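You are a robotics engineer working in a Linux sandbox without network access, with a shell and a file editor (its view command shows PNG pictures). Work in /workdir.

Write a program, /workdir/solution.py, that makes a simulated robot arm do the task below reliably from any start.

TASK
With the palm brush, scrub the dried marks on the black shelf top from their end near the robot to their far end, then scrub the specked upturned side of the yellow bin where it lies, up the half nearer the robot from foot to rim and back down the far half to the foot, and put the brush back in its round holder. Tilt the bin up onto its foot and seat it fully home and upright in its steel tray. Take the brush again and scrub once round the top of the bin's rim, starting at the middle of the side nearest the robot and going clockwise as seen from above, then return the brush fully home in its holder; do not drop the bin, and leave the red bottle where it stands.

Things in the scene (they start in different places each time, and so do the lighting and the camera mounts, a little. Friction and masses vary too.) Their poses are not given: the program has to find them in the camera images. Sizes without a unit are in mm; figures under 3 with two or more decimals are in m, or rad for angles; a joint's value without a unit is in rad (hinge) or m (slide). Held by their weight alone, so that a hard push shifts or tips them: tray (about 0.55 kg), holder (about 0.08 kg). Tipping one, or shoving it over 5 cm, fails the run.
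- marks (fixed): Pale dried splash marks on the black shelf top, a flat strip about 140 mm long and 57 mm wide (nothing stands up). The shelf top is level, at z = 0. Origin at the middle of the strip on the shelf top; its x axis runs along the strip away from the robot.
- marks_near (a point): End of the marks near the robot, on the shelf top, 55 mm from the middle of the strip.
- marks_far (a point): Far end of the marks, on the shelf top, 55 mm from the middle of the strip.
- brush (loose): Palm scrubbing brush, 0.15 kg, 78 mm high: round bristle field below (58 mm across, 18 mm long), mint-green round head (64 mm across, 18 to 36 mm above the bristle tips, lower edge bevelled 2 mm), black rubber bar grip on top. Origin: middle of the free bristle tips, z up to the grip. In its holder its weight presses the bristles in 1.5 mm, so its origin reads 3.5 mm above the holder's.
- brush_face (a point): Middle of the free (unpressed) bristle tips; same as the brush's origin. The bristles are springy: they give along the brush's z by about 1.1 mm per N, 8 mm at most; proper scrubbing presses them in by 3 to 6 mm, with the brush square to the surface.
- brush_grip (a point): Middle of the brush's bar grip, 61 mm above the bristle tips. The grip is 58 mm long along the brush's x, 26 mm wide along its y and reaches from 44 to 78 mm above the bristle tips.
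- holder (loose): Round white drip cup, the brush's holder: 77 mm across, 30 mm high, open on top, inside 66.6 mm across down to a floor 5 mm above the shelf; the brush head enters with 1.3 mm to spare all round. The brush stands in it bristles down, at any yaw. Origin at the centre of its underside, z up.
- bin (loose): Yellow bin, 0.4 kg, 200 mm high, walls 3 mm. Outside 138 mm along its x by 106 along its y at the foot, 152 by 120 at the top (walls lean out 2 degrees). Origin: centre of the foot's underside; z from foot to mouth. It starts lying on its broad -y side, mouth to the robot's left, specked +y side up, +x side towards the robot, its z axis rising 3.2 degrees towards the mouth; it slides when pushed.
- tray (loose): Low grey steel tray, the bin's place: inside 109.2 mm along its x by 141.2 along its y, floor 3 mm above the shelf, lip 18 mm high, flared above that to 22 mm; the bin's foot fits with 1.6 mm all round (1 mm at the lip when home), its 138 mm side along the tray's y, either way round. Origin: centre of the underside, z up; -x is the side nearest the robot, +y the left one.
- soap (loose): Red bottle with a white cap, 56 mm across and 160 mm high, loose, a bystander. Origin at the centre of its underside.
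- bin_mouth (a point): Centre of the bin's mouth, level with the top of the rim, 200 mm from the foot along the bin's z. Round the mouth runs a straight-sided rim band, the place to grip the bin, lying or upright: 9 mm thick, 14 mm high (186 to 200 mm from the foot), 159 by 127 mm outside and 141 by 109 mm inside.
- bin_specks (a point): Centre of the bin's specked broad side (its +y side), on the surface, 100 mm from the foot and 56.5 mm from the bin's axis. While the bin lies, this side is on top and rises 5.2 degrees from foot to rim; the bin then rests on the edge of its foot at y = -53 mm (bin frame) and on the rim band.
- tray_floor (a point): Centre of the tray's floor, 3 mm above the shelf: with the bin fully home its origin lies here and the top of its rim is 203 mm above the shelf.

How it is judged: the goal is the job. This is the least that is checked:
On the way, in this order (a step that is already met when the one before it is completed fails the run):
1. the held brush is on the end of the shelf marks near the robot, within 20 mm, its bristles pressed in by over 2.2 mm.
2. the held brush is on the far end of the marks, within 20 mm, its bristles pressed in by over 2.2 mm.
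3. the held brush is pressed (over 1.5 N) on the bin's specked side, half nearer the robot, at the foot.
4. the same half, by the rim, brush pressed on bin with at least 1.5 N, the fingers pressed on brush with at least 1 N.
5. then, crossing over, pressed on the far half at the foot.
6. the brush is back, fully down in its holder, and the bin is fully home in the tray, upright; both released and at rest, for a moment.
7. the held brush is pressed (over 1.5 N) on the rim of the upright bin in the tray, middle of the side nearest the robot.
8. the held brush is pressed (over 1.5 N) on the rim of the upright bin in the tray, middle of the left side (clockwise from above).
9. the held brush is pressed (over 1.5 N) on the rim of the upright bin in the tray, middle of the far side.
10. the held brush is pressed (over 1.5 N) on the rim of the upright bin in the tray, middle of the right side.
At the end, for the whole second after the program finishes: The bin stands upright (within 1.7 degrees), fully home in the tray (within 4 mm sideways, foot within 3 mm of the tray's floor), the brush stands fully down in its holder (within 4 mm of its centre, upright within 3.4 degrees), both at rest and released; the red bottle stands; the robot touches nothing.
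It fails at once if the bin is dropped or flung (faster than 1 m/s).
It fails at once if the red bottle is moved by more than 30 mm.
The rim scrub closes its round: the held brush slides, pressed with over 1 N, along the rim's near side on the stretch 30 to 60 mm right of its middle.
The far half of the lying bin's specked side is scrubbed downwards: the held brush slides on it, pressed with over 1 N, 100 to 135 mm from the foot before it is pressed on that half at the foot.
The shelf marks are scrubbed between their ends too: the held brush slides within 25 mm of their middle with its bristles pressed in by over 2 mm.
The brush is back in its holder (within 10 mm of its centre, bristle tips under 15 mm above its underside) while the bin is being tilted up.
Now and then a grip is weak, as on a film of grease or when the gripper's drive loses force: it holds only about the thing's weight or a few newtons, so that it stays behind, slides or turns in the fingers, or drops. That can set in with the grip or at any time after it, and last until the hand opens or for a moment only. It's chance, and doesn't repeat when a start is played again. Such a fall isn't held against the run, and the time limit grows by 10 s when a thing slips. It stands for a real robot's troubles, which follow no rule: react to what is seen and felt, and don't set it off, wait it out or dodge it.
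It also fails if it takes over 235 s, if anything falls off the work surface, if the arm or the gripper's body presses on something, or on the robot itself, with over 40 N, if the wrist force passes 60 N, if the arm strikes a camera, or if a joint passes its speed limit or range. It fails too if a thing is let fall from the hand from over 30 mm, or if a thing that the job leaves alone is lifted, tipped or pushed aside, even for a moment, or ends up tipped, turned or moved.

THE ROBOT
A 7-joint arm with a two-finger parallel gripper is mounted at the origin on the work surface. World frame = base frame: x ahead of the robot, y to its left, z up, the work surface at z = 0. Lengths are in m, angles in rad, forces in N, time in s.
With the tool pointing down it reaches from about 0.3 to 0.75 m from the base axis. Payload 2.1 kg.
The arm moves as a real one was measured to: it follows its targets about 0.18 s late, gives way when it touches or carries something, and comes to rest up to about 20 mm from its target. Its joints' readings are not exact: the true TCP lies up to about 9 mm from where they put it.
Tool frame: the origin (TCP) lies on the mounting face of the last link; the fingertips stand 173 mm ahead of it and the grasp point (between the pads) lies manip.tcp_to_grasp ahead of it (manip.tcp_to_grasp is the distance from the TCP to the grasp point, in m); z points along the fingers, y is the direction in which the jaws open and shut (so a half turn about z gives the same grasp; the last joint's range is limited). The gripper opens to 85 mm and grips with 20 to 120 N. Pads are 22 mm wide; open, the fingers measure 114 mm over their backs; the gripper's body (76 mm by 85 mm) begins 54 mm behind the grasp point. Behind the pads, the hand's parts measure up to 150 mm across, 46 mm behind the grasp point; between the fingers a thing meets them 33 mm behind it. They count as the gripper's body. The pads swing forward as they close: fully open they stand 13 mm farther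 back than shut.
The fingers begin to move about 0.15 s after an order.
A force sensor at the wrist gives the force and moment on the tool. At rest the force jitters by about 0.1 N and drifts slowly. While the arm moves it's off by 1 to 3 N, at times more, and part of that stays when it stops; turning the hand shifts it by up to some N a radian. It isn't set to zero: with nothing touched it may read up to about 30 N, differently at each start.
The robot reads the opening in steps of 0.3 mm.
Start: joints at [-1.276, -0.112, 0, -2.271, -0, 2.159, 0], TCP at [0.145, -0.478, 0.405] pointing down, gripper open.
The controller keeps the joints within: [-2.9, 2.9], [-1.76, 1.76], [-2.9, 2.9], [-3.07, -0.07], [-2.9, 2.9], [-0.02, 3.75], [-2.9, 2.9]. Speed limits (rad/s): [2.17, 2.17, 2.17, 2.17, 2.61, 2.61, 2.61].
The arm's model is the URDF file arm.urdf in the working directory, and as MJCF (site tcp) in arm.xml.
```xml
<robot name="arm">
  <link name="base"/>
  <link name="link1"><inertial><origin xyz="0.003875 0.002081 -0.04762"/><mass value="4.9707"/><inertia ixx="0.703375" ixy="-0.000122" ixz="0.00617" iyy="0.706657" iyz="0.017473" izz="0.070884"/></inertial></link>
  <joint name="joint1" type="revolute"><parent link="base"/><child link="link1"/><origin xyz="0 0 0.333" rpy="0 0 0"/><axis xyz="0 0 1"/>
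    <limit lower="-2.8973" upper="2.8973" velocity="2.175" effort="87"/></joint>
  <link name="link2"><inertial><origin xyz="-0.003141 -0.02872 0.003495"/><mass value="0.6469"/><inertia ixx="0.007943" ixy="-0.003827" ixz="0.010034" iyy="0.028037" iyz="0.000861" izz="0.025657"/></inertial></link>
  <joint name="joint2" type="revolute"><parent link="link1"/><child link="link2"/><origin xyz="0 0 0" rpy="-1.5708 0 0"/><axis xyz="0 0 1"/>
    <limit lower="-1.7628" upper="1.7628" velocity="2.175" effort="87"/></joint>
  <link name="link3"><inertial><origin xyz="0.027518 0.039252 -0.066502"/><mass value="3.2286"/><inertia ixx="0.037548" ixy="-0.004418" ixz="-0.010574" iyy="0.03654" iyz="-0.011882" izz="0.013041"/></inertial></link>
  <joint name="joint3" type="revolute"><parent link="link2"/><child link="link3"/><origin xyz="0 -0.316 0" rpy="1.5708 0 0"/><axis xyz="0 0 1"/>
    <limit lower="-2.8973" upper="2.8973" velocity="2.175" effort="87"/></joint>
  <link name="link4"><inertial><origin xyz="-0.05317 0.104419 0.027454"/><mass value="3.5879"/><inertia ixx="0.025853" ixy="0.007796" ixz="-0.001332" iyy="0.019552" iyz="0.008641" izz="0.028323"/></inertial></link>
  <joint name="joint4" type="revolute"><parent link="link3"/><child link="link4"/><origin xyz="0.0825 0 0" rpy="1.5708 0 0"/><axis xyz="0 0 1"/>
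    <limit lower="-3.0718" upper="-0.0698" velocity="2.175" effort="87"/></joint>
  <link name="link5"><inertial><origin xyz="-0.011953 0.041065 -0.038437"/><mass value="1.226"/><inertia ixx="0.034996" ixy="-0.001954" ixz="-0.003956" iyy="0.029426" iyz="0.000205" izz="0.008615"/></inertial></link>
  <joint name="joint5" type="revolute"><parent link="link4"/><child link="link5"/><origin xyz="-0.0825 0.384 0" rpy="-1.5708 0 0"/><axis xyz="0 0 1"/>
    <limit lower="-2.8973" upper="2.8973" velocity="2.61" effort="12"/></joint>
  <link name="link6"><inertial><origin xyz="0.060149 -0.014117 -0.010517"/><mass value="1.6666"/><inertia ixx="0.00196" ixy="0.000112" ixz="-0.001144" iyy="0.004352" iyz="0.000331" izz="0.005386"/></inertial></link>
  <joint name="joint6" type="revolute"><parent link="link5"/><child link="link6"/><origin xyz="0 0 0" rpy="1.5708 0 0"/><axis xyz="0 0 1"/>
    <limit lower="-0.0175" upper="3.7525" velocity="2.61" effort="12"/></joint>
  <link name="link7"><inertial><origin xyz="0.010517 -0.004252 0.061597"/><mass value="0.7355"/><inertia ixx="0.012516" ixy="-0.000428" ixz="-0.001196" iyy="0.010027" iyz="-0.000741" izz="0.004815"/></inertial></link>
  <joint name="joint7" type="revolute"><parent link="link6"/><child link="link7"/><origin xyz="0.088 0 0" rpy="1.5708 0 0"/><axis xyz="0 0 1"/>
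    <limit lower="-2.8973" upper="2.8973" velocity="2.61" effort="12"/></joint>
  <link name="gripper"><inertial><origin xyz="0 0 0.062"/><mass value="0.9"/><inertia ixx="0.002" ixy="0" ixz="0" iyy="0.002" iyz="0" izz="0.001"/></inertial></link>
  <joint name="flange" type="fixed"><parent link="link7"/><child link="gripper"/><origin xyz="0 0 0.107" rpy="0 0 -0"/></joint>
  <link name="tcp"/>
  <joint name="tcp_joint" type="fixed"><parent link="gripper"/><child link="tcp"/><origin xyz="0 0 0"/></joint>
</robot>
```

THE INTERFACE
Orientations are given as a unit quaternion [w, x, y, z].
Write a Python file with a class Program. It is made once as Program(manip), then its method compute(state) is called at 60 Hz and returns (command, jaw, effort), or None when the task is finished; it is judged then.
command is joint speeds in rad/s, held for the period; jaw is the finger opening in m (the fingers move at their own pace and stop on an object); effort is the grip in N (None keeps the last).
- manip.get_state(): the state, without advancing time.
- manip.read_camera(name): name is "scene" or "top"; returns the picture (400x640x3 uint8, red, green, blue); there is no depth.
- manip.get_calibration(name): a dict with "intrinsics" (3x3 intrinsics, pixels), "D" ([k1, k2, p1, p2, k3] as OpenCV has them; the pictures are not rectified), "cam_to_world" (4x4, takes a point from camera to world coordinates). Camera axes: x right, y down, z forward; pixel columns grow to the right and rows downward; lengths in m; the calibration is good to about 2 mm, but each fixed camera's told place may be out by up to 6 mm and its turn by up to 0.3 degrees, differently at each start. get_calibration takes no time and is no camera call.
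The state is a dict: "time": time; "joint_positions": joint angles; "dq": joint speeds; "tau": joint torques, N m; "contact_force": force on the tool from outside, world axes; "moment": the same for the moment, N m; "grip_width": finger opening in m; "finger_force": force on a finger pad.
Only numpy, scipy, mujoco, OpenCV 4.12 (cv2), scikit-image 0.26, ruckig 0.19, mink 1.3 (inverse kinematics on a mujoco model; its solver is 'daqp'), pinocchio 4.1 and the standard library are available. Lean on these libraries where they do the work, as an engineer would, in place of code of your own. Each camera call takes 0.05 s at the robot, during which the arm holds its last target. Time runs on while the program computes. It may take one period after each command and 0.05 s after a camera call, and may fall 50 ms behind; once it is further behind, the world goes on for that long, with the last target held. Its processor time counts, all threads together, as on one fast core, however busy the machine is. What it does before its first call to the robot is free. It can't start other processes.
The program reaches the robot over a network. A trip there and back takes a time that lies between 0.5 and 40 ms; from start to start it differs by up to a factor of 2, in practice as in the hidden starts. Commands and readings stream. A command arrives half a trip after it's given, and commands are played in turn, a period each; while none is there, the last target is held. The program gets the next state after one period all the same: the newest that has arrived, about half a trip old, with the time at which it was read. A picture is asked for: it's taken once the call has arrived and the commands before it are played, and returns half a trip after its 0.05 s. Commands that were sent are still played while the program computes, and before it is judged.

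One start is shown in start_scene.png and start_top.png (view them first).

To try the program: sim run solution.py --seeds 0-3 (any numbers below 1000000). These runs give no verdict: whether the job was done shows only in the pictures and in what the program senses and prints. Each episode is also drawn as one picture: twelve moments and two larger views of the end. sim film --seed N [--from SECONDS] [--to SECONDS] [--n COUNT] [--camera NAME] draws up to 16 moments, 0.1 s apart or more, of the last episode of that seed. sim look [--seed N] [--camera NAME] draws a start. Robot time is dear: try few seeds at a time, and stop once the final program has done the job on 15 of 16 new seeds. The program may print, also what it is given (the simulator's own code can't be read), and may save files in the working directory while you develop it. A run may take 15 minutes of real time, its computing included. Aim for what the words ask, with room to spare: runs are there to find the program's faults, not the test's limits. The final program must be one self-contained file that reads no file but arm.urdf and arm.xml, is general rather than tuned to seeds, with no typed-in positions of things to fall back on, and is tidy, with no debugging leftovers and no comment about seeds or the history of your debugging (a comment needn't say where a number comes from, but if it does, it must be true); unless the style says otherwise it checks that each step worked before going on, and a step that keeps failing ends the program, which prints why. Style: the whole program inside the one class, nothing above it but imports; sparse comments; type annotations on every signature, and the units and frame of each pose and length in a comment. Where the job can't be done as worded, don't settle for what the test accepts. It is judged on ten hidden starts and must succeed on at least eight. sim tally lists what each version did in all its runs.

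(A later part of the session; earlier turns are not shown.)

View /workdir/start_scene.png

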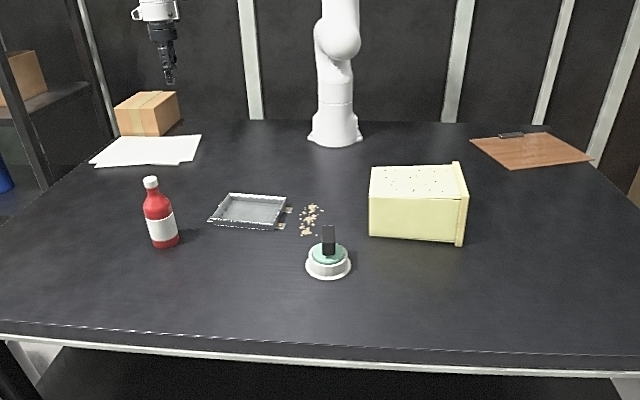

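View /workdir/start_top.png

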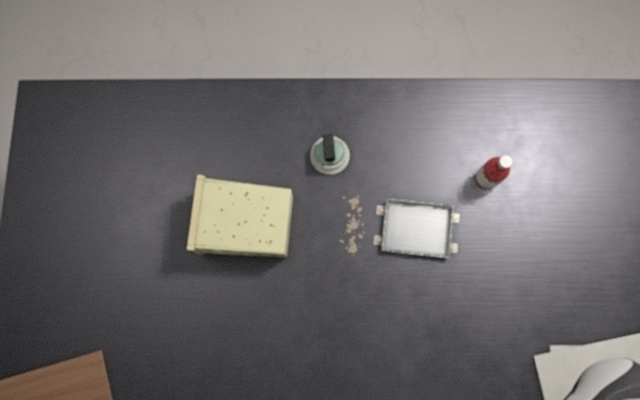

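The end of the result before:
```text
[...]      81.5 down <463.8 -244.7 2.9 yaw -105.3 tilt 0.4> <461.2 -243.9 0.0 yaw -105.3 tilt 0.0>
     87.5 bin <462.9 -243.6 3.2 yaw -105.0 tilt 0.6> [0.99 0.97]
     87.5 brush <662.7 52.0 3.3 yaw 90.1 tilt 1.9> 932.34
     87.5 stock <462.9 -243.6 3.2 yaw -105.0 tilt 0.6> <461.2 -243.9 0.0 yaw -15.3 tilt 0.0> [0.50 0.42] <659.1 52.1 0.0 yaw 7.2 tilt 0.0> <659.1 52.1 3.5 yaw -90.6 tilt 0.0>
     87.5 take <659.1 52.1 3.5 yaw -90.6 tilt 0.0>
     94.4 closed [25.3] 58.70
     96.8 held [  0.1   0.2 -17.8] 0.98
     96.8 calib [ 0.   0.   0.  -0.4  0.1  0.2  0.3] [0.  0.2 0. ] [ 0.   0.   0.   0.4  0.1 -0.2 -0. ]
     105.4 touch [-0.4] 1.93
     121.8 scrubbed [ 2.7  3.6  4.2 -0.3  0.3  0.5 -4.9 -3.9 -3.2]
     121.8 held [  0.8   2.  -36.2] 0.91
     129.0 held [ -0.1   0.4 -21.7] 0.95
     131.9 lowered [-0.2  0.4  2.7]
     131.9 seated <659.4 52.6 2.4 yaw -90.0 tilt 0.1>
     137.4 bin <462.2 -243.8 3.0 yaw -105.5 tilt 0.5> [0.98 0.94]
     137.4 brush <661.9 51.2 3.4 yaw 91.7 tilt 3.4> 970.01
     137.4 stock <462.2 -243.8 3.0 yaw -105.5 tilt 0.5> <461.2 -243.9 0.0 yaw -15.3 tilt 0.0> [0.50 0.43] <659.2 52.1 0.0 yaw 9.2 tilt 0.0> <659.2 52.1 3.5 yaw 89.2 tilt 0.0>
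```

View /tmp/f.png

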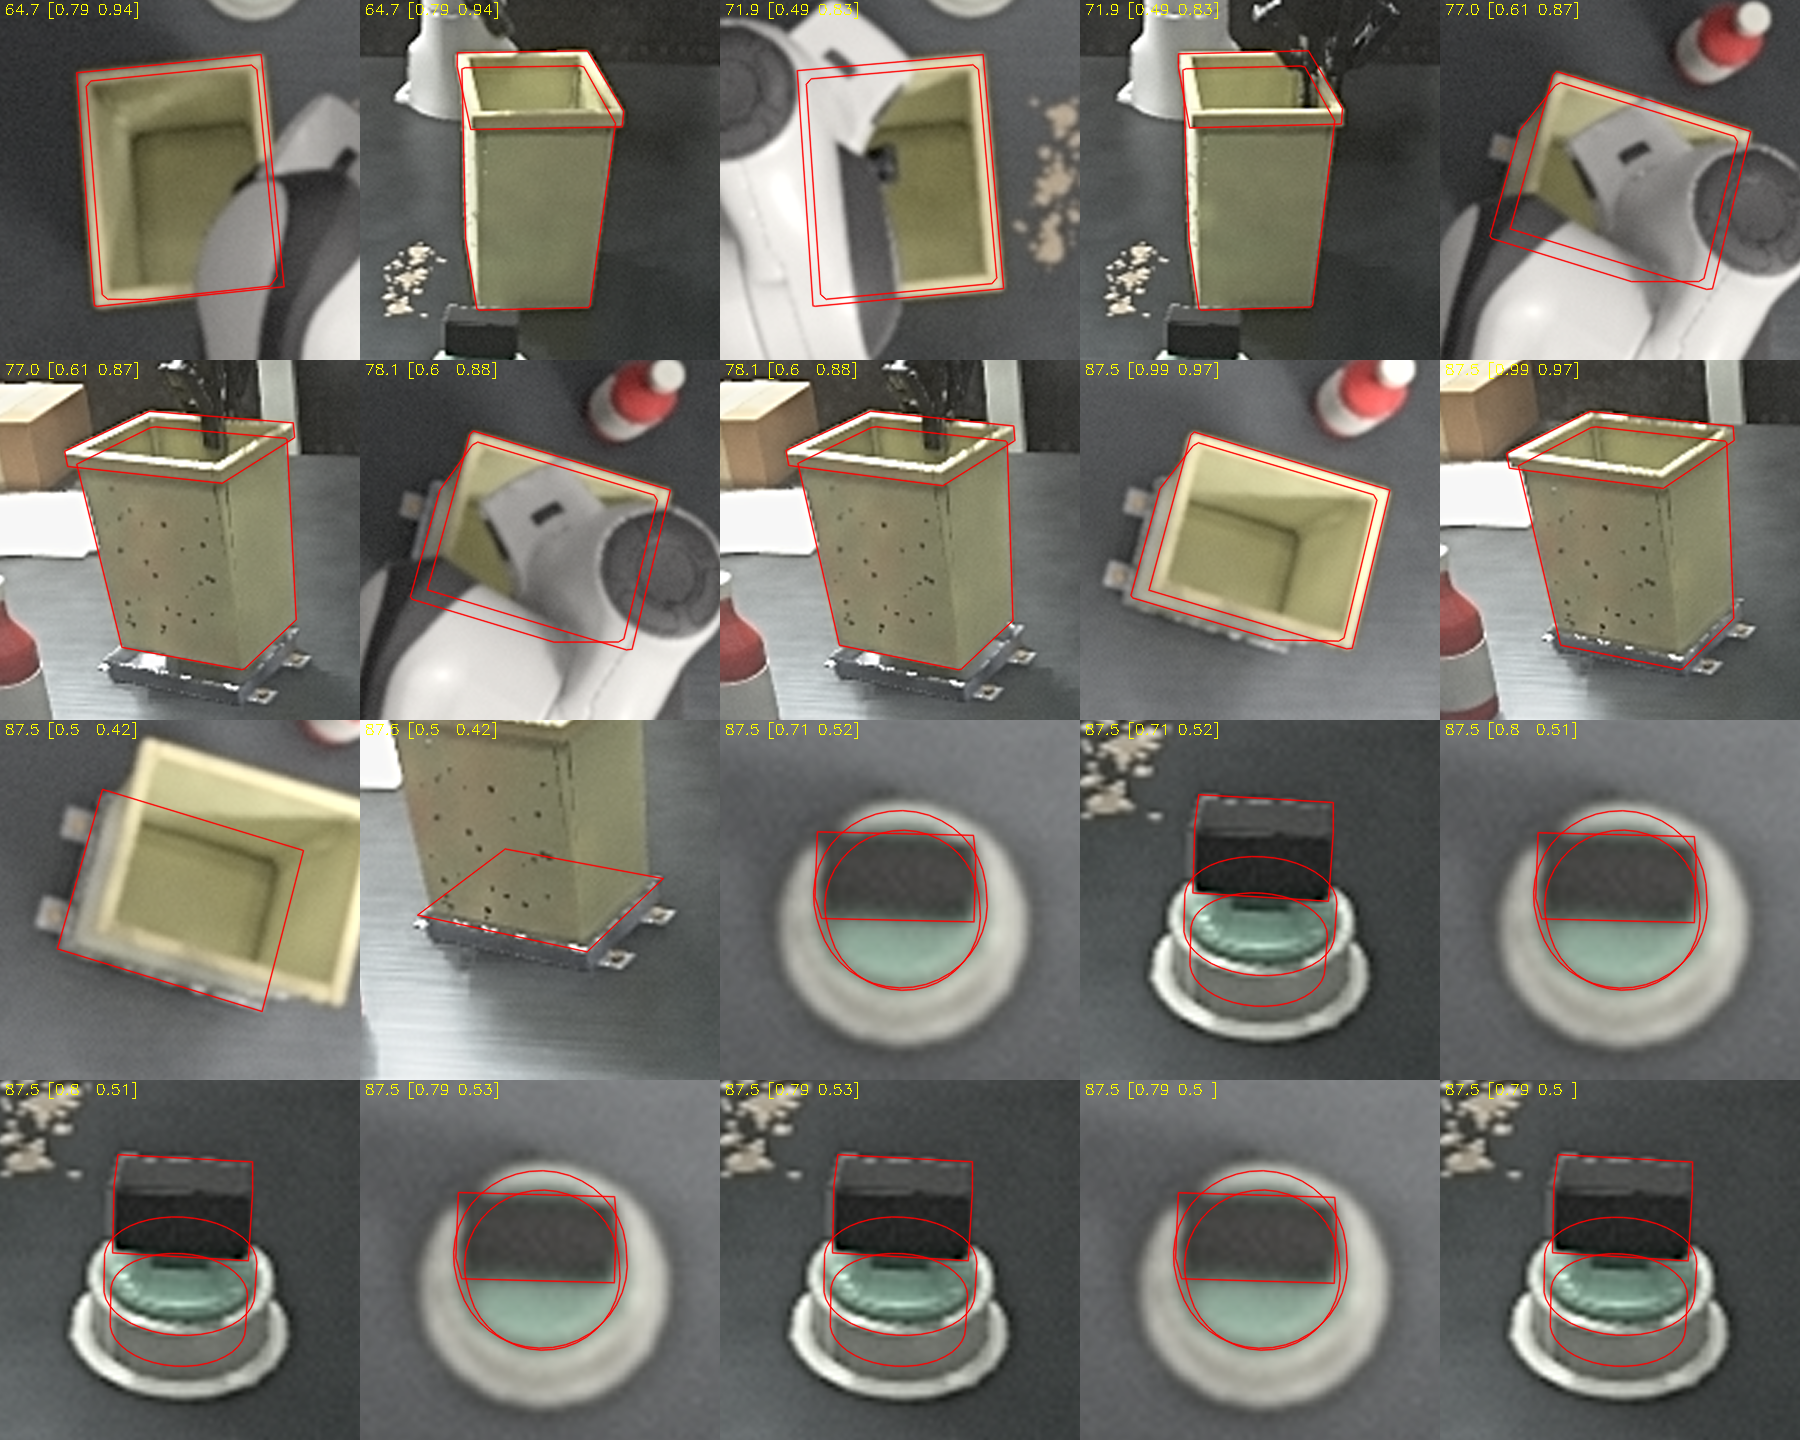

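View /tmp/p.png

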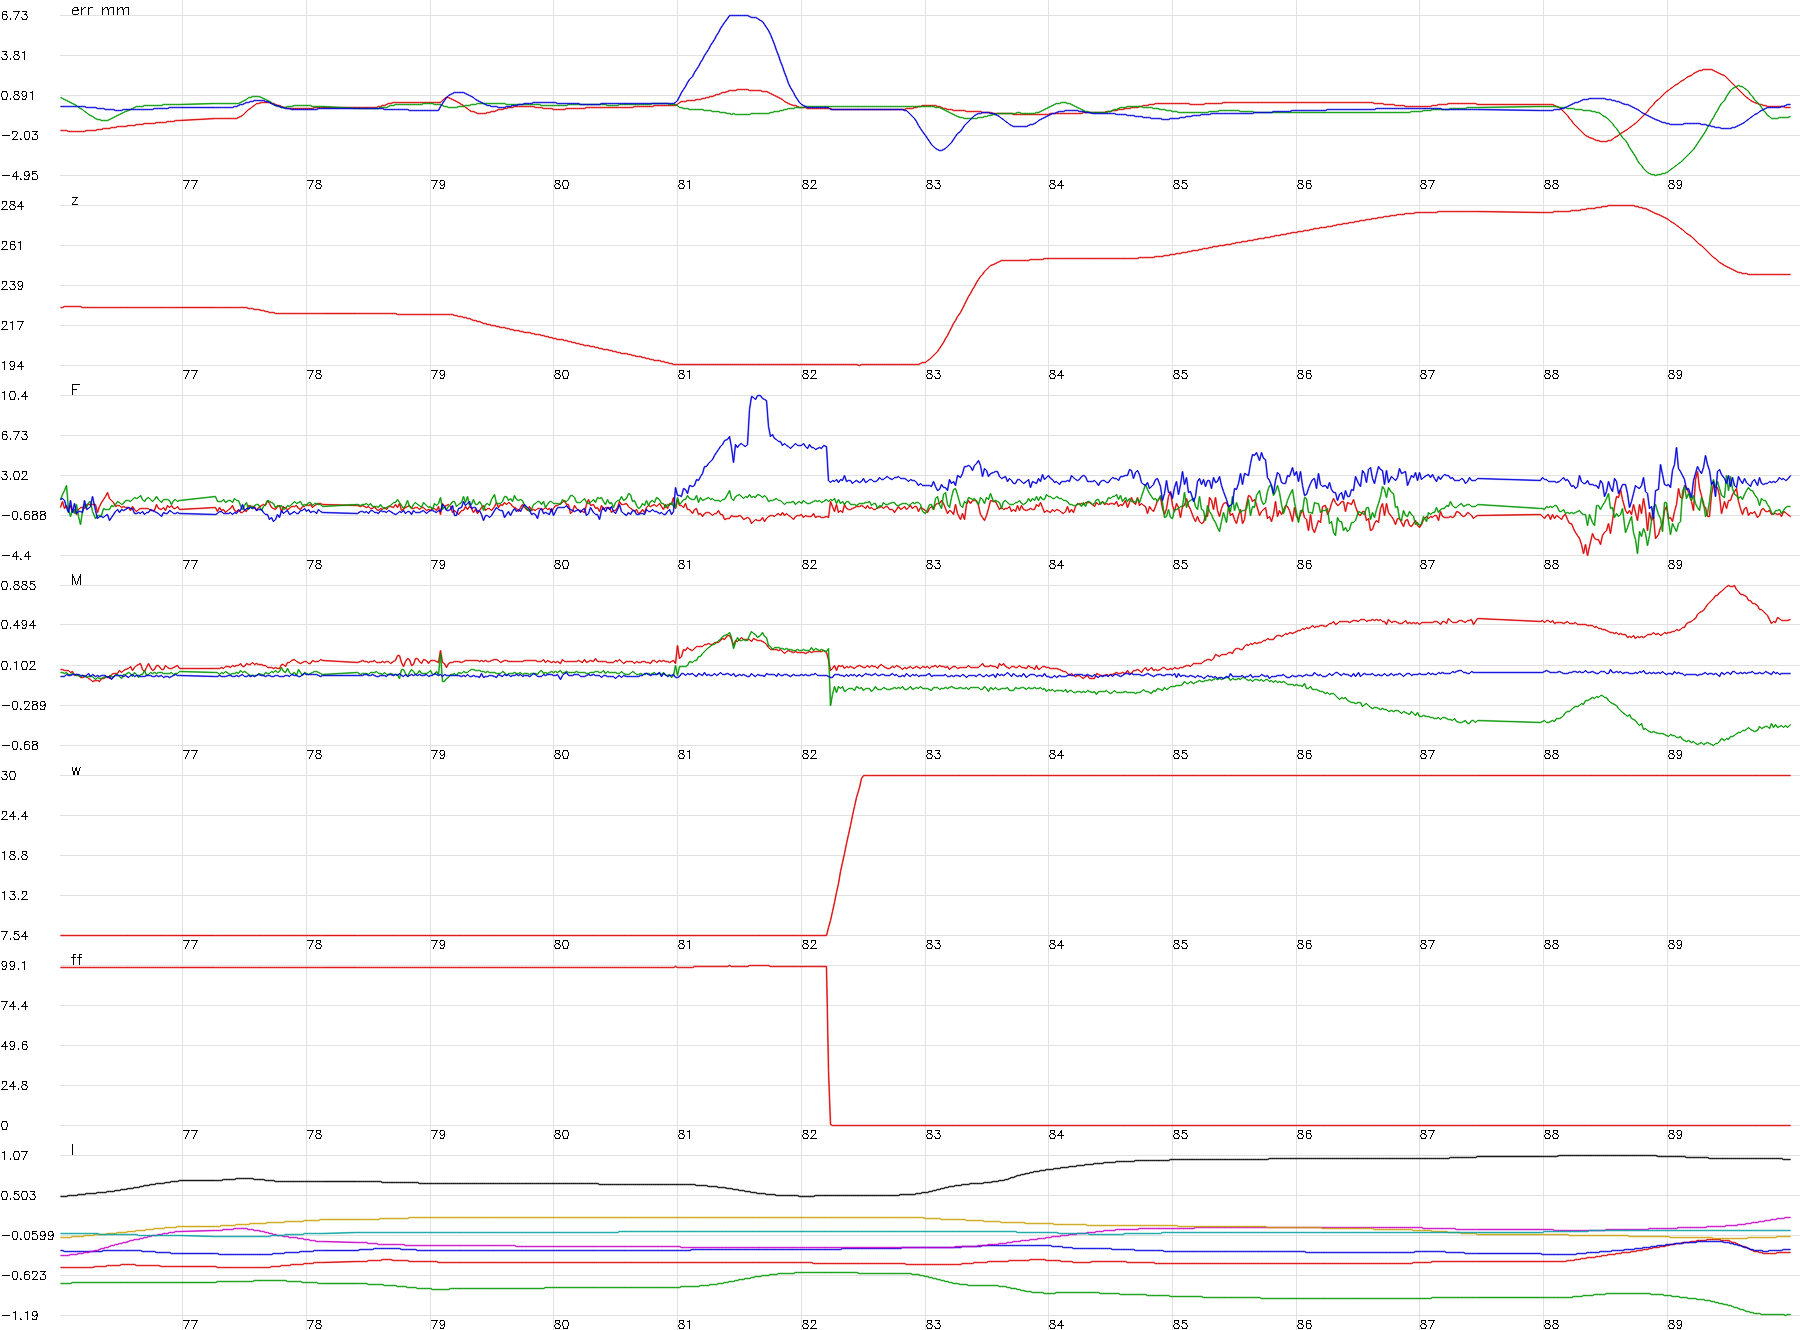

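```bash
cd /workdir/dev; cat > t7.py <<'E'
from t5 import *
P=ns['Program'];np.set_printoptions(precision=1,suppress=True,linewidth=200)
rng=np.random.default_rng(0)
class MN(M):
    def read_camera(s,c): return np.clip(s.d[c][rng.integers(3)]+rng.normal(0,1.5,(400,640,3)),0,255)
for i in map(int,sys.argv[1:]):
    X=[]
    for k in range(8):
        p=P(MN(i));p.survey();T=p.tray
        # where the scene camera would put a point 30 mm and 230 mm over the tray, given the top camera's ray
        ref=M(i).d
        X.append(np.r_[(T[:2,3]-p.bin[:2,3])*1e3,np.degrees(p.yaw(T)),p.project('scene',T[:3,3])[0]*2.5,p.project('top',T[:3,3])[0]*2.2])
    X=np.array(X);print(i,X.mean(0)[:3],np.ptp(X,axis=0))
E
for g in "8 0 1 2 3 4" "5 6 7 9 10 11" "12 13 14 15 16 17" "18 19 20 21 22 23"; do OMP_NUM_THREADS=1 python3 t7.py $g & done; wait; cd ..; sim tally
```

```text
5 [  13.6 -310.6   -4.4] [0.  0.1 0.  0.  0.  0.1 0. ]
6 [  17.6 -296.3   -5.4] [0.1 0.1 0.  0.  0.  0.  0. ]
7 [ -43.7 -371.7  -11.8] [0.1 0.1 0.  0.  0.  0.  0. ]
9 [  -5.7 -335.1   -6. ] [0.1 0.1 0.  0.  0.  0.  0. ]
10 [  41.8 -344.9   -2.4] [0.  0.1 0.  0.  0.  0.  0. ]
11 [   7.5 -369.4   -5.6] [0.1 0.1 0.  0.  0.  0.  0. ]
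12 [ -12.2 -393.2  -14.6] [0.  0.1 0.  0.  0.  0.  0. ]
13 [ -16.9 -332.3  -15.7] [0.2 0.8 0.  0.2 0.1 0.1 0. ]
14 [  41.1 -341.6  -12.9] [0.  0.2 0.1 0.1 0.  0.1 0. ]
15 [  22.3 -298.6   -3.3] [0.1 0.1 0.  0.  0.1 0.1 0. ]
16 [ -24.1 -313.7   -0.9] [0.1 0.2 0.  0.  0.  0.  0. ]
17 [ -20.6 -316.4  -25.2] [0.1 0.7 0.1 0.2 0.  0.1 0. ]
18 [  15.  -329.2  -25.4] [0.1 0.2 0.  0.1 0.  0.1 0. ]
19 [  11.  -336.8  -10.1] [0.1 0.1 0.  0.  0.  0.  0. ]
20 [ -27.5 -356.1   -5.2] [0.1 0.1 0.  0.  0.  0.  0. ]
21 [  61.3 -356.1   -8.2] [0.1 0.1 0.  0.1 0.1 0.  0. ]
22 [  14.5 -339.8   -5.7] [0.1 0.  0.  0.  0.1 0.  0. ]
23 [ -20.6 -364.6  -16.4] [0.1 0.1 0.  0.1 0.  0.  0. ]
8 [   9.4 -381.2  -15.3] [0.  0.1 0.  0.  0.  0.  0. ]
0 [   1.7 -389.6  -21.7] [0.  0.1 0.  0.  0.  0.  0. ]
1 [  29.2 -321.6  -14.5] [0.  0.1 0.  0.  0.  0.  0. ]
2 [ -31.3 -346.2   -9.8] [0.  0.1 0.  0.  0.  0.  0. ]
3 [  23.2 -352.2   -1.4] [0.  0.2 0.  0.1 0.  0.  0. ]
4 [ -32.3 -353.2  -16.4] [0.1 0.1 0.  0.1 0.  0.1 0. ]
version 1, dev/grab.py: 2 runs, on seeds 0-1; peak wrist force 0 N, highest fall 0 mm, largest shift of a thing to be left alone 0 mm
version 2, dev/grab.py: 24 runs, on seeds 0-23; peak wrist force 0 N, highest fall 0 mm, largest shift of a thing to be left alone 0 mm
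version 3, dev/dyn.py: 1 runs, on seeds 0; peak wrist force 1 N, highest fall 0 mm, largest shift of a thing to be left alone 0 mm
version 4, dev/logged.py: 5 runs, on seeds 0-4; peak wrist force 12 N, highest fall 4 mm, largest shift of a thing to be left alone 0 mm
version 5, dev/logged.py: 4 runs, on seeds 1-4; peak wrist force 0 N, highest fall 0 mm, largest shift of a thing to be left alone 0 mm
version 6, dev/logged.py: 4 runs, on seeds 1-4; peak wrist force 14 N, highest fall 0 mm, largest shift of a thing to be left alone 0 mm
version 7, dev/inj_6.py: 1 runs, on seeds 6; peak wrist force 4 N, highest fall 100 mm, largest shift of a thing to be left alone 0 mm
version 8, dev/inj_7.py: 1 runs, on seeds 7; peak wrist force 12 N, highest fall 0 mm, largest shift of a thing to be left alone 0 mm
version 9, dev/inj_5.py: 1 runs, on seeds 5; peak wrist force 4 N, highest fall 0 mm, largest shift of a thing to be left alone 0 mm
version 10, dev/inj_8.py: 1 runs, on seeds 8; peak wrist force 10 N, highest fall 1 mm, largest shift of a thing to be left alone 0 mm
version 11, dev/inj_8.py: 1 runs, on seeds 8; peak wrist force 8 N, highest fall 0 mm, largest shift of a thing to be left alone 0 mm
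The program as it stands hasn't run.
```

```bash
cd /workdir; python3 - <<'E'
s=open('solution.py').read()
def rep(a,b,n=1):
    global s
    assert s.count(a)==n,(s.count(a),a)
    s=s.replace(a,b)
def between(a,b,new):
    global s
    i=s.index(a);j=s.index(b,i);s=s[:i]+new+s[j:]
rep('''self.state["finger_force"] < 0.7 * self.effort''','''self.grip_is_weak()''')
rep('''if self.state["finger_force"] > 0.85 * self.effort:''','''if not self.grip_is_weak():''')
rep('''    def note(self''','''    def grip_is_weak(self) -> bool:
        return self.state["finger_force"] < 0.85 * self.effort

    def note(self''')
# wrench
rep('''self.forces: deque[np.ndarray] = deque(maxlen=18)''','''self.wrenches: deque[np.ndarray] = deque(maxlen=18)  # N and N m about the TCP, world axes''')
rep('''self.forces.append(np.array(state["contact_force"]))''','''self.wrenches.append(np.r_[state["contact_force"], state["moment"]])''')
between('''        if len(self.forces) > 5''','''            self.q, self.speed = np.array''','''        if self.state["time"] > self.struck + 1 and np.linalg.norm(self.force(4) - self.idle_force) > 25:
            self.struck = self.state["time"]
''')
rep('''        self.yielding = False
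        self.load = np.zeros(3)  # N''','''        self.struck = -np.inf  # s, when the hand last ran into something
        self.yielding = False
        self.load = np.zeros(3)  # N''')
rep('''    def force(self, count: int = 6) -> np.ndarray:
        return np.mean(list(self.forces)[-count:], axis=0)
''','''    def wrench(self, count: int) -> np.ndarray:
        return np.mean(list(self.wrenches)[-count:], axis=0)

    def force(self, count: int = 6) -> np.ndarray:
        return self.wrench(count)[:3]
''')
# scrub dwell
rep('''        points = [np.array(corners[0])] * 20
''','''        yield from self.wait(0.4)
        points = []
''')
# seating
between('''        for _ in range(3):
            for _ in range(2):''','''    def sight_bin''','''        yield from self.insert_bin(np.linalg.inv(self.tray) @ goal)
        yield from self.release(0.04)
        yield from self.take_stock()
        if not self.bin_is_home():
            raise self.Trouble("the bin is not home in its tray")

    def insert_bin(self, in_tray: np.ndarray) -> Steps:
        """Lowers the bin from just over the tray to the pose in_tray (tray frame), feeling for the lip."""
        aside = np.zeros(3)  # m, tray frame: correction learnt from touching the lip
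        for attempt in range(self.TRIES):
            for _ in range(1 if attempt else 2):
                yield from self.settle()
                self.track_tray({"scene": self.sight_bin((0.005, 0.005, 0.003, 0.05, 0.05, 0.02))["scene"]})
                hover = self.tray @ self.pose(aside + (0, 0, 0.031)) @ in_tray @ np.linalg.inv(self.in_hand)
                yield from self.glide(hover, 0.05)
            yield from self.settle()
            zero = self.wrench(18)
            for force in (self.WEIGHT["bin"] + 1, 6):
                yield from self.lower(0.04, 0.015, force)
                self.bin = self.hand() @ self.in_hand
                self.note("down", self.bin, self.tray)
                if self.bin[2, 3] < 0.007:
                    return
            # The line of the contact force shows which edge of the foot is on the lip.
            force, moment = np.split(self.wrench(8) - zero, 2)
            touch = (self.hand() @ np.linalg.inv(self.grasp))[:3, 3] + np.cross(force, moment) / (force @ force)
            touch += force * (self.bin[2, 3] - touch[2]) / max(force[2], 1)
            edge = (touch - self.bin[:3, 3]) @ self.tray[:3, :2] / self.FOOT[::-1]
            aside[:2] -= 0.003 * np.clip(edge, -1, 1)
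            self.note("lip", edge * 0.1, aside)
            yield from self.glide(self.hand(), 0.05)
            yield from self.lift(0.033 - self.bin[2, 3])
        raise self.Trouble("the bin keeps catching on the tray's lip")

''')
rep('''    def sight_bin(self, spread: ArrayLike) -> None:
        hand = self.hand()
        x, shares = self.fit(self.look(), [''','''    def sight_bin(self, spread: ArrayLike) -> Views:
        hand, views = self.hand(), self.look()
        x, shares = self.fit(views, [''')
rep('''        self.in_hand = np.linalg.inv(hand) @ self.nudge(hand, x) @ self.in_hand
''','''        self.bin = self.nudge(hand, x) @ self.in_hand
        self.in_hand = np.linalg.inv(hand) @ self.bin
        return views
''')
# landing place
rep('''        def tilted(u: float) -> np.ndarray:
            return lying @ edge @ self.pose(turn=(0, -u * angle, 0)) @ np.linalg.inv(edge)
''','''        def pivoted(u: float) -> np.ndarray:
            return lying @ edge @ self.pose(turn=(0, -u * angle, 0)) @ np.linalg.inv(edge)

        # If something stands where the foot would come down, the bin is drawn back (m, world) as it rises.
        footprint = self.apply(pivoted(1), list(product(*(np.linspace(-h, h, 9) for h in self.RIM), [0])))
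        ways = [way * (1, 1, 0) / np.linalg.norm(way[:2]) for way in (lying[:3, 2], -lying[:3, 3])]
        drawn = max((way * length for way in ways for length in np.linspace(0, 0.14, 8)), key=lambda shift: min(
            self.room(footprint + shift, ["holder", "tray", "bottle"]).min(), 0.01) - 0.01 * np.linalg.norm(shift))
        self.note("drawn", drawn)

        def tilted(u: float) -> np.ndarray:
            return self.pose(drawn * (1 - (1 - u) ** 3)) @ pivoted(u)
''')
rep('''            place = min(self.free_spot(place, 0.095), self.tray[:3, 3], key=lambda p: np.linalg.norm(p - thing[:3, 3]))
            if place[2] == 0 and np.allclose(place, self.tray[:3, 3]):
                height = 0.022
''','''            spots = [self.free_spot(place, 0.095)] + [self.tray[:3, 3]] * int(self.grip_is_weak())
            place = min(spots, key=lambda spot: np.linalg.norm(spot - thing[:3, 3]))
''')
between('''        over = self.pose((*(place - thing''','''        yield from self.release(min(''','''        aside = (place - thing[:3, 3]) * (1, 1, 0)
        if np.linalg.norm(aside) > 0.012 and (name == "brush" or thing[2, 3] > 0.015):
            yield from self.lift(max(0.036 - (self.aim() @ self.in_hand)[2, 3], 0.008 * (name == "brush")))
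            yield from self.glide(self.pose(aside) @ self.aim(), 0.15)
        gap = (self.aim() @ self.in_hand)[2, 3] - height
        if gap > 0.045:
            yield from self.glide(self.pose((0, 0, 0.03 - gap)) @ self.aim())
        if gap > 0.002:
            yield from self.lower(min(gap, 0.045) + 0.012, 0.035, self.WEIGHT[name] + 1.5)
''')
# holder and tray tracking
rep('''            self.holder = self.refit(self.look(["scene"]), self.holder_parts, self.holder, self.SLIDING)[0]
''','''            self.track_holder(self.look(["scene"]), self.holder)
''')
rep('''        self.holder = self.refit(views, self.holder_parts, self.holder, self.SLIDING)[0]
''','''        self.track_holder(views, self.holder)
''')
between('''        holder, shares = self.refit(views, self.holder_parts''','''    def brush_is_home''','''        self.track_holder(views, self.find_holder(views, self.holder[:3, 3]))
        self.track_tray(views)
        self.brush = self.find_brush(views)
        self.note("stock", self.bin, self.tray, self.holder, self.brush)

    def track_holder(self, views: Views, guess: np.ndarray) -> None:
        holder, shares = self.refit(views, self.holder_parts, guess, self.SLIDING)
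        if shares[-1] > 0.6:
            self.holder = holder

    def track_tray(self, views: Views) -> None:
        """Follows the tray if it has been shoved; a partly hidden tray is not measured finely enough for less."""
        tray, shares = self.refit(views, self.tray_parts, self.tray, self.SLIDING, (5, 3, 2))
        self.note("tray", tray, shares)
        if shares[-1] > 0.6 and np.linalg.norm(self.apply(tray - self.tray, self.tray_parts[0][0]), axis=1).max() > 0.003:
            self.tray = tray

''')
rep('''        holder = self.pose(self.on_plane("top", mint, 0.04)[0] * (1, 1, 0))
''','''        holder = self.find_holder(views, self.on_plane("top", mint, 0.04)[0])
''')
rep('''    def find_marks(''','''    def find_holder(self, views: Views, near: np.ndarray) -> np.ndarray:
        """Rough pose of the holder: the best white ring within 60 mm of near."""
        white, points = self.plan_view(views["top"]["light"] - 3 * np.maximum(views["top"]["yellow"] - 10, 0), 0.01)
        radius = 0.002 * np.hypot(*np.mgrid[-28:29, -28:29])  # m
        ring, shelf = (radius > 0.034) & (radius < 0.045), (radius > 0.049) & (radius < 0.056)
        score = cv2.filter2D(white, -1, ring / ring.sum() - shelf / shelf.sum())
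        score[np.linalg.norm((points - near)[..., :2], axis=-1) > 0.06] = -np.inf
        return self.pose(points.reshape(-1, 3)[score.argmax()] * (1, 1, 0))

    def find_marks(''')
rep('''            if channel == "bin":
                visible &= self.plain_on_bin(cam, T, points)
''','''            if channel == "bin":
                visible &= self.plain_on_bin(cam, T, points)
            elif parts is self.tray_parts:
                visible &= ~self.behind_bin(cam, self.apply(T, points))
''')
rep('''    def steps(self''','''    def behind_bin(self, cam: str, points: np.ndarray) -> np.ndarray:
        rays = points + np.linspace(0, 0.3, 60)[:, None, None] * (self.eyes[cam][:3, 3] - points)
        x, y, z = self.apply(np.linalg.inv(self.bin), rays).T  # m, bin frame
        return ((abs(x) < 0.072 + 0.04 * z) & (abs(y) < 0.056 + 0.04 * z) & (abs(z - 0.1) < 0.103)).any(1)

    def steps(self''')
rep('''return x, [float(np.mean((abs(d) < 1) & (e[:, 6] > 0))) for (_, _, e), d in zip(found, last)]''','''return x, [np.count_nonzero((abs(d) < 1) & (e[:, 6] > 0)) / max(len(d), 10) for (_, _, e), d in zip(found, last)]''')
rep('''        return cv2.projectPoints(local,''','''        if len(local) == 0:
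            return np.zeros((0, 2))
        return cv2.projectPoints(local,''')
open('solution.py','w').write(s)
w=open('dev/wrap.txt').read()
w=w.replace("        if r is None: s.dump()","        if st['time']>230: r=None\n        if r is None: s.dump()")
open('dev/wrap.txt','w').write(w)
w=open('dev/inj.txt').read()
w=w.replace("            if s.act[0]=='end'","            if s.act[0]=='tray': s.tray=s.pose((-.007,.002,0))@s.tray; s.track_tray=lambda v:None; s.act=('none',0,0,0)\n            if s.act[0]=='end'").replace("            else:\n                dur","            elif k=='none': s.act=None\n            else:\n                dur").replace("if t<t0+dur+.45:","if t<t0+(.35 if k=='drop' else dur+.45):").replace("                else: s.act=None\n        r=","                if t>t0+dur+.45: s.act=None\n        r=").replace("'drop':.7","'drop':.35")
open('dev/inj.txt','w').write(w)
E
sed -i 's/p.forces.append(np.zeros(3))/p.wrenches.append(np.zeros(6))/' dev/dry.py
cd dev; cat > t8.py <<'E'
from t5 import *
P=ns['Program']
print([ (lambda p:(p.survey(),p.N[0][11:43],np.round(p.holder[:2,3]*1e3)))(P(M(i)))[1:] for i in range(24)])
for s in (1,2,3,4,8):
    R=pickle.load(open('data/run%d.pkl'%s,'rb'));p=P(M(s));p.survey();p.eyes=R['eyes'];T0=[f for f in R['F'] if len(f[2])==3][0][2][2][1];p.N=[];p.note('run',s,T0);print(*p.N)
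    for t,cams,th,sh in R['F']:
        parts,T=th[0]
        if t<75 or len(parts[0][0])!=16 or len(cams)<2: continue
        ims={c:[i for tt,cc,i in R['I'] if cc==c and tt==t] for c in ('top','scene')}
        class MM:
            k=itertools.count()
            def read_camera(s,c): return ims[c][next(s.k)%2]
        p.manip=MM();v=p.look();p.N=[];p.state={'time':t};p.bin=T
        for d in ((0,0,0),(.006,0,0),(-.005,.005,0)):
            p.tray=p.pose(d)@T0;p.track_tray(v if T[2,3]<.01 else {'scene':v['scene']})
        print(*p.N)
E
OMP_NUM_THREADS=1 python3 t8.py
```

```text
[('[0.98 1.00 0.96 0.99 1.00 1.00] ', array([673.,  -9.])), ('[0.98 1.00 0.89 0.98 1.00 0.98] ', array([664.,  49.])), ('[0.98 1.00 1.00 0.99 1.00 0.96] ', array([656.,  -4.])), ('[0.96 1.00 0.96 1.00 1.00 0.92] ', array([647., -10.])), ('[1.00 1.00 0.93 0.98 0.97 0.95] ', array([682.,  12.])), ('[0.98 1.00 0.99 0.99 1.00 0.97] ', array([681.,  35.])), ('[1.00 1.00 0.90 0.92 0.87 0.96] ', array([665.,  -3.])), ('[0.99 1.00 0.96 0.99 1.00 0.97] ', array([671.,  42.])), ('[1.00 1.00 0.96 0.99 1.00 0.96] ', array([660.,  50.])), ('[0.93 1.00 0.98 0.98 1.00 0.97] ', array([682.,  -5.])), ('[0.98 1.00 0.91 0.97 1.00 1.00] ', array([685., -12.])), ('[1.00 1.00 0.98 0.98 1.00 0.96] ', array([644.,   9.])), ('[1.00 1.00 0.91 0.95 1.00 0.99] ', array([655.,  48.])), ('[1.00 1.00 1.00 1.00 1.00 1.00] ', array([680.,  41.])), ('[1.00 1.00 0.91 1.00 1.00 0.97] ', array([678.,   1.])), ('[0.98 1.00 0.88 1.00 1.00 0.95] ', array([674.,  35.])), ('[1.00 1.00 0.91 0.96 1.00 0.93] ', array([669.,   4.])), ('[0.98 1.00 0.99 0.95 1.00 1.00] ', array([681., -14.])), ('[0.99 1.00 0.89 0.91 1.00 0.95] ', array([661.,  29.])), ('[1.00 1.00 0.89 0.99 1.00 0.99] ', array([663.,  48.])), ('[1.00 1.00 0.93 1.00 1.00 0.99] ', array([654.,   4.])), ('[0.95 1.00 0.94 1.00 1.00 0.97] ', array([679.,  20.])), ('[0.98 1.00 0.97 0.99 1.00 0.98] ', array([658., -13.])), ('[0.98 1.00 0.85 1.00 1.00 0.94] ', array([674.,  21.]))]
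0.4 run 1 <466.6 -193.9 -0.0 yaw -14.5 tilt 0.0>
77.0 tray <468.2 -194.9 -0.0 yaw -14.3 tilt 0.0> [0.73] 77.0 tray <468.2 -194.7 -0.0 yaw -14.3 tilt 0.0> [0.75] 77.0 tray <468.2 -193.9 -0.0 yaw -14.7 tilt 0.0> [0.81]
78.3 tray <468.1 -193.9 -0.0 yaw -14.7 tilt 0.0> [0.94] 78.3 tray <468.1 -193.9 -0.0 yaw -14.7 tilt 0.0> [0.94] 78.3 tray <468.1 -193.9 -0.0 yaw -14.7 tilt 0.0> [0.94]
88.0 tray <467.5 -207.0 0.0 yaw -11.8 tilt 0.0> [0.50 0.53] 88.0 tray <467.1 -194.3 -0.0 yaw -14.9 tilt 0.0> [0.49 0.92] 88.0 tray <467.3 -195.0 -0.0 yaw -15.7 tilt 0.0> [0.40 0.88]
137.8 tray <467.4 -207.1 0.0 yaw -11.7 tilt 0.0> [0.30 0.64] 137.8 tray <466.6 -203.3 0.0 yaw -17.7 tilt 0.0> [0.59 0.54] 137.8 tray <466.6 -201.7 0.0 yaw -17.6 tilt 0.0> [0.60 0.51]
0.4 run 2 <476.7 -203.9 0.0 yaw -9.7 tilt 0.0>
76.1 tray <478.6 -204.3 0.0 yaw -9.1 tilt 0.0> [0.94] 76.1 tray <478.6 -204.3 0.0 yaw -9.2 tilt 0.0> [0.96] 76.1 tray <478.6 -204.3 0.0 yaw -9.0 tilt 0.0> [0.94]
86.0 tray <477.6 -204.2 -0.0 yaw -9.7 tilt 0.0> [0.91 0.79] 86.0 tray <477.6 -204.2 -0.0 yaw -9.6 tilt 0.0> [0.92 0.76] 86.0 tray <477.6 -204.2 -0.0 yaw -9.7 tilt 0.0> [0.92 0.81]
135.6 tray <477.5 -204.2 -0.0 yaw -9.7 tilt 0.0> [0.91 0.84] 135.6 tray <477.5 -204.2 -0.0 yaw -9.7 tilt 0.0> [0.92 0.82] 135.6 tray <477.6 -204.2 -0.0 yaw -9.7 tilt 0.0> [0.91 0.86]
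0.4 run 3 <474.9 -212.9 0.0 yaw -1.4 tilt 0.0>
76.6 tray <476.7 -214.3 0.0 yaw -0.4 tilt 0.0> [0.68] 76.6 tray <476.6 -212.9 0.0 yaw -0.7 tilt 0.0> [0.75] 76.6 tray <476.6 -212.8 0.0 yaw -0.7 tilt 0.0> [0.73]
77.8 tray <476.7 -215.2 0.0 yaw -0.8 tilt 0.0> [0.69] 77.8 tray <476.6 -215.3 0.0 yaw -0.9 tilt 0.0> [0.67] 77.8 tray <450.5 -210.6 0.0 yaw 2.5 tilt 0.0> [0.58]
87.7 tray <474.1 -218.8 0.0 yaw -1.3 tilt 0.0> [0.79 0.91] 87.7 tray <473.9 -217.5 0.0 yaw -1.6 tilt 0.0> [0.76 0.94] 87.7 tray <474.2 -213.3 0.0 yaw -2.0 tilt 0.0> [0.75 0.80]
137.4 tray <474.2 -220.8 0.0 yaw -1.1 tilt 0.0> [0.79 0.89] 137.4 tray <474.1 -217.4 0.0 yaw -1.4 tilt 0.0> [0.78 0.94] 137.4 tray <474.4 -212.8 0.0 yaw -1.5 tilt 0.0> [0.83 0.86]
0.4 run 4 <471.9 -196.0 -0.0 yaw -16.4 tilt 0.0>
76.0 tray <473.8 -196.4 -0.0 yaw -16.7 tilt 0.0> [0.76] 76.0 tray <473.7 -196.7 -0.0 yaw -16.7 tilt 0.0> [0.75] 76.0 tray <473.7 -196.5 -0.0 yaw -16.7 tilt 0.0> [0.76]
77.3 tray <473.6 -197.6 -0.0 yaw -16.5 tilt 0.0> [0.88] 77.3 tray <473.6 -197.6 -0.0 yaw -16.5 tilt 0.0> [0.88] 77.3 tray <473.7 -197.5 -0.0 yaw -16.5 tilt 0.0> [0.87]
87.0 tray <471.9 -200.2 -0.0 yaw -16.6 tilt 0.0> [0.86 0.69] 87.0 tray <471.9 -200.2 -0.0 yaw -16.6 tilt 0.0> [0.83 0.67] 87.0 tray <471.9 -200.2 -0.0 yaw -16.6 tilt 0.0> [0.84 0.69]
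136.7 tray <472.1 -200.1 -0.0 yaw -16.8 tilt 0.0> [0.89 0.65] 136.7 tray <472.1 -200.1 -0.0 yaw -16.8 tilt 0.0> [0.89 0.65] 136.7 tray <472.0 -200.0 -0.0 yaw -16.9 tilt 0.0> [0.89 0.65]
0.4 run 8 <461.2 -243.9 0.0 yaw -15.3 tilt 0.0>
77.0 tray <462.2 -244.5 0.0 yaw -15.8 tilt 0.0> [0.80] 77.0 tray <462.2 -244.5 0.0 yaw -15.7 tilt 0.0> [0.82] 77.0 tray <462.2 -244.5 0.0 yaw -15.8 tilt 0.0> [0.80]
78.1 tray <462.2 -244.7 0.0 yaw -15.8 tilt 0.0> [0.88] 78.1 tray <462.2 -244.7 0.0 yaw -15.8 tilt 0.0> [0.88] 78.1 tray <462.2 -244.7 0.0 yaw -15.9 tilt 0.0> [0.88]
87.5 tray <461.2 -243.2 -0.0 yaw -15.6 tilt 0.0> [0.91 0.69] 87.5 tray <461.2 -243.2 -0.0 yaw -15.6 tilt 0.0> [0.91 0.67] 87.5 tray <461.2 -243.2 -0.0 yaw -15.5 tilt 0.0> [0.89 0.67]
137.4 tray <461.2 -243.4 -0.0 yaw -15.6 tilt 0.0> [0.88 0.69] 137.4 tray <461.2 -243.3 -0.0 yaw -15.6 tilt 0.0> [0.88 0.71] 137.4 tray <461.2 -243.3 -0.0 yaw -15.6 tilt 0.0> [0.89 0.71]
```

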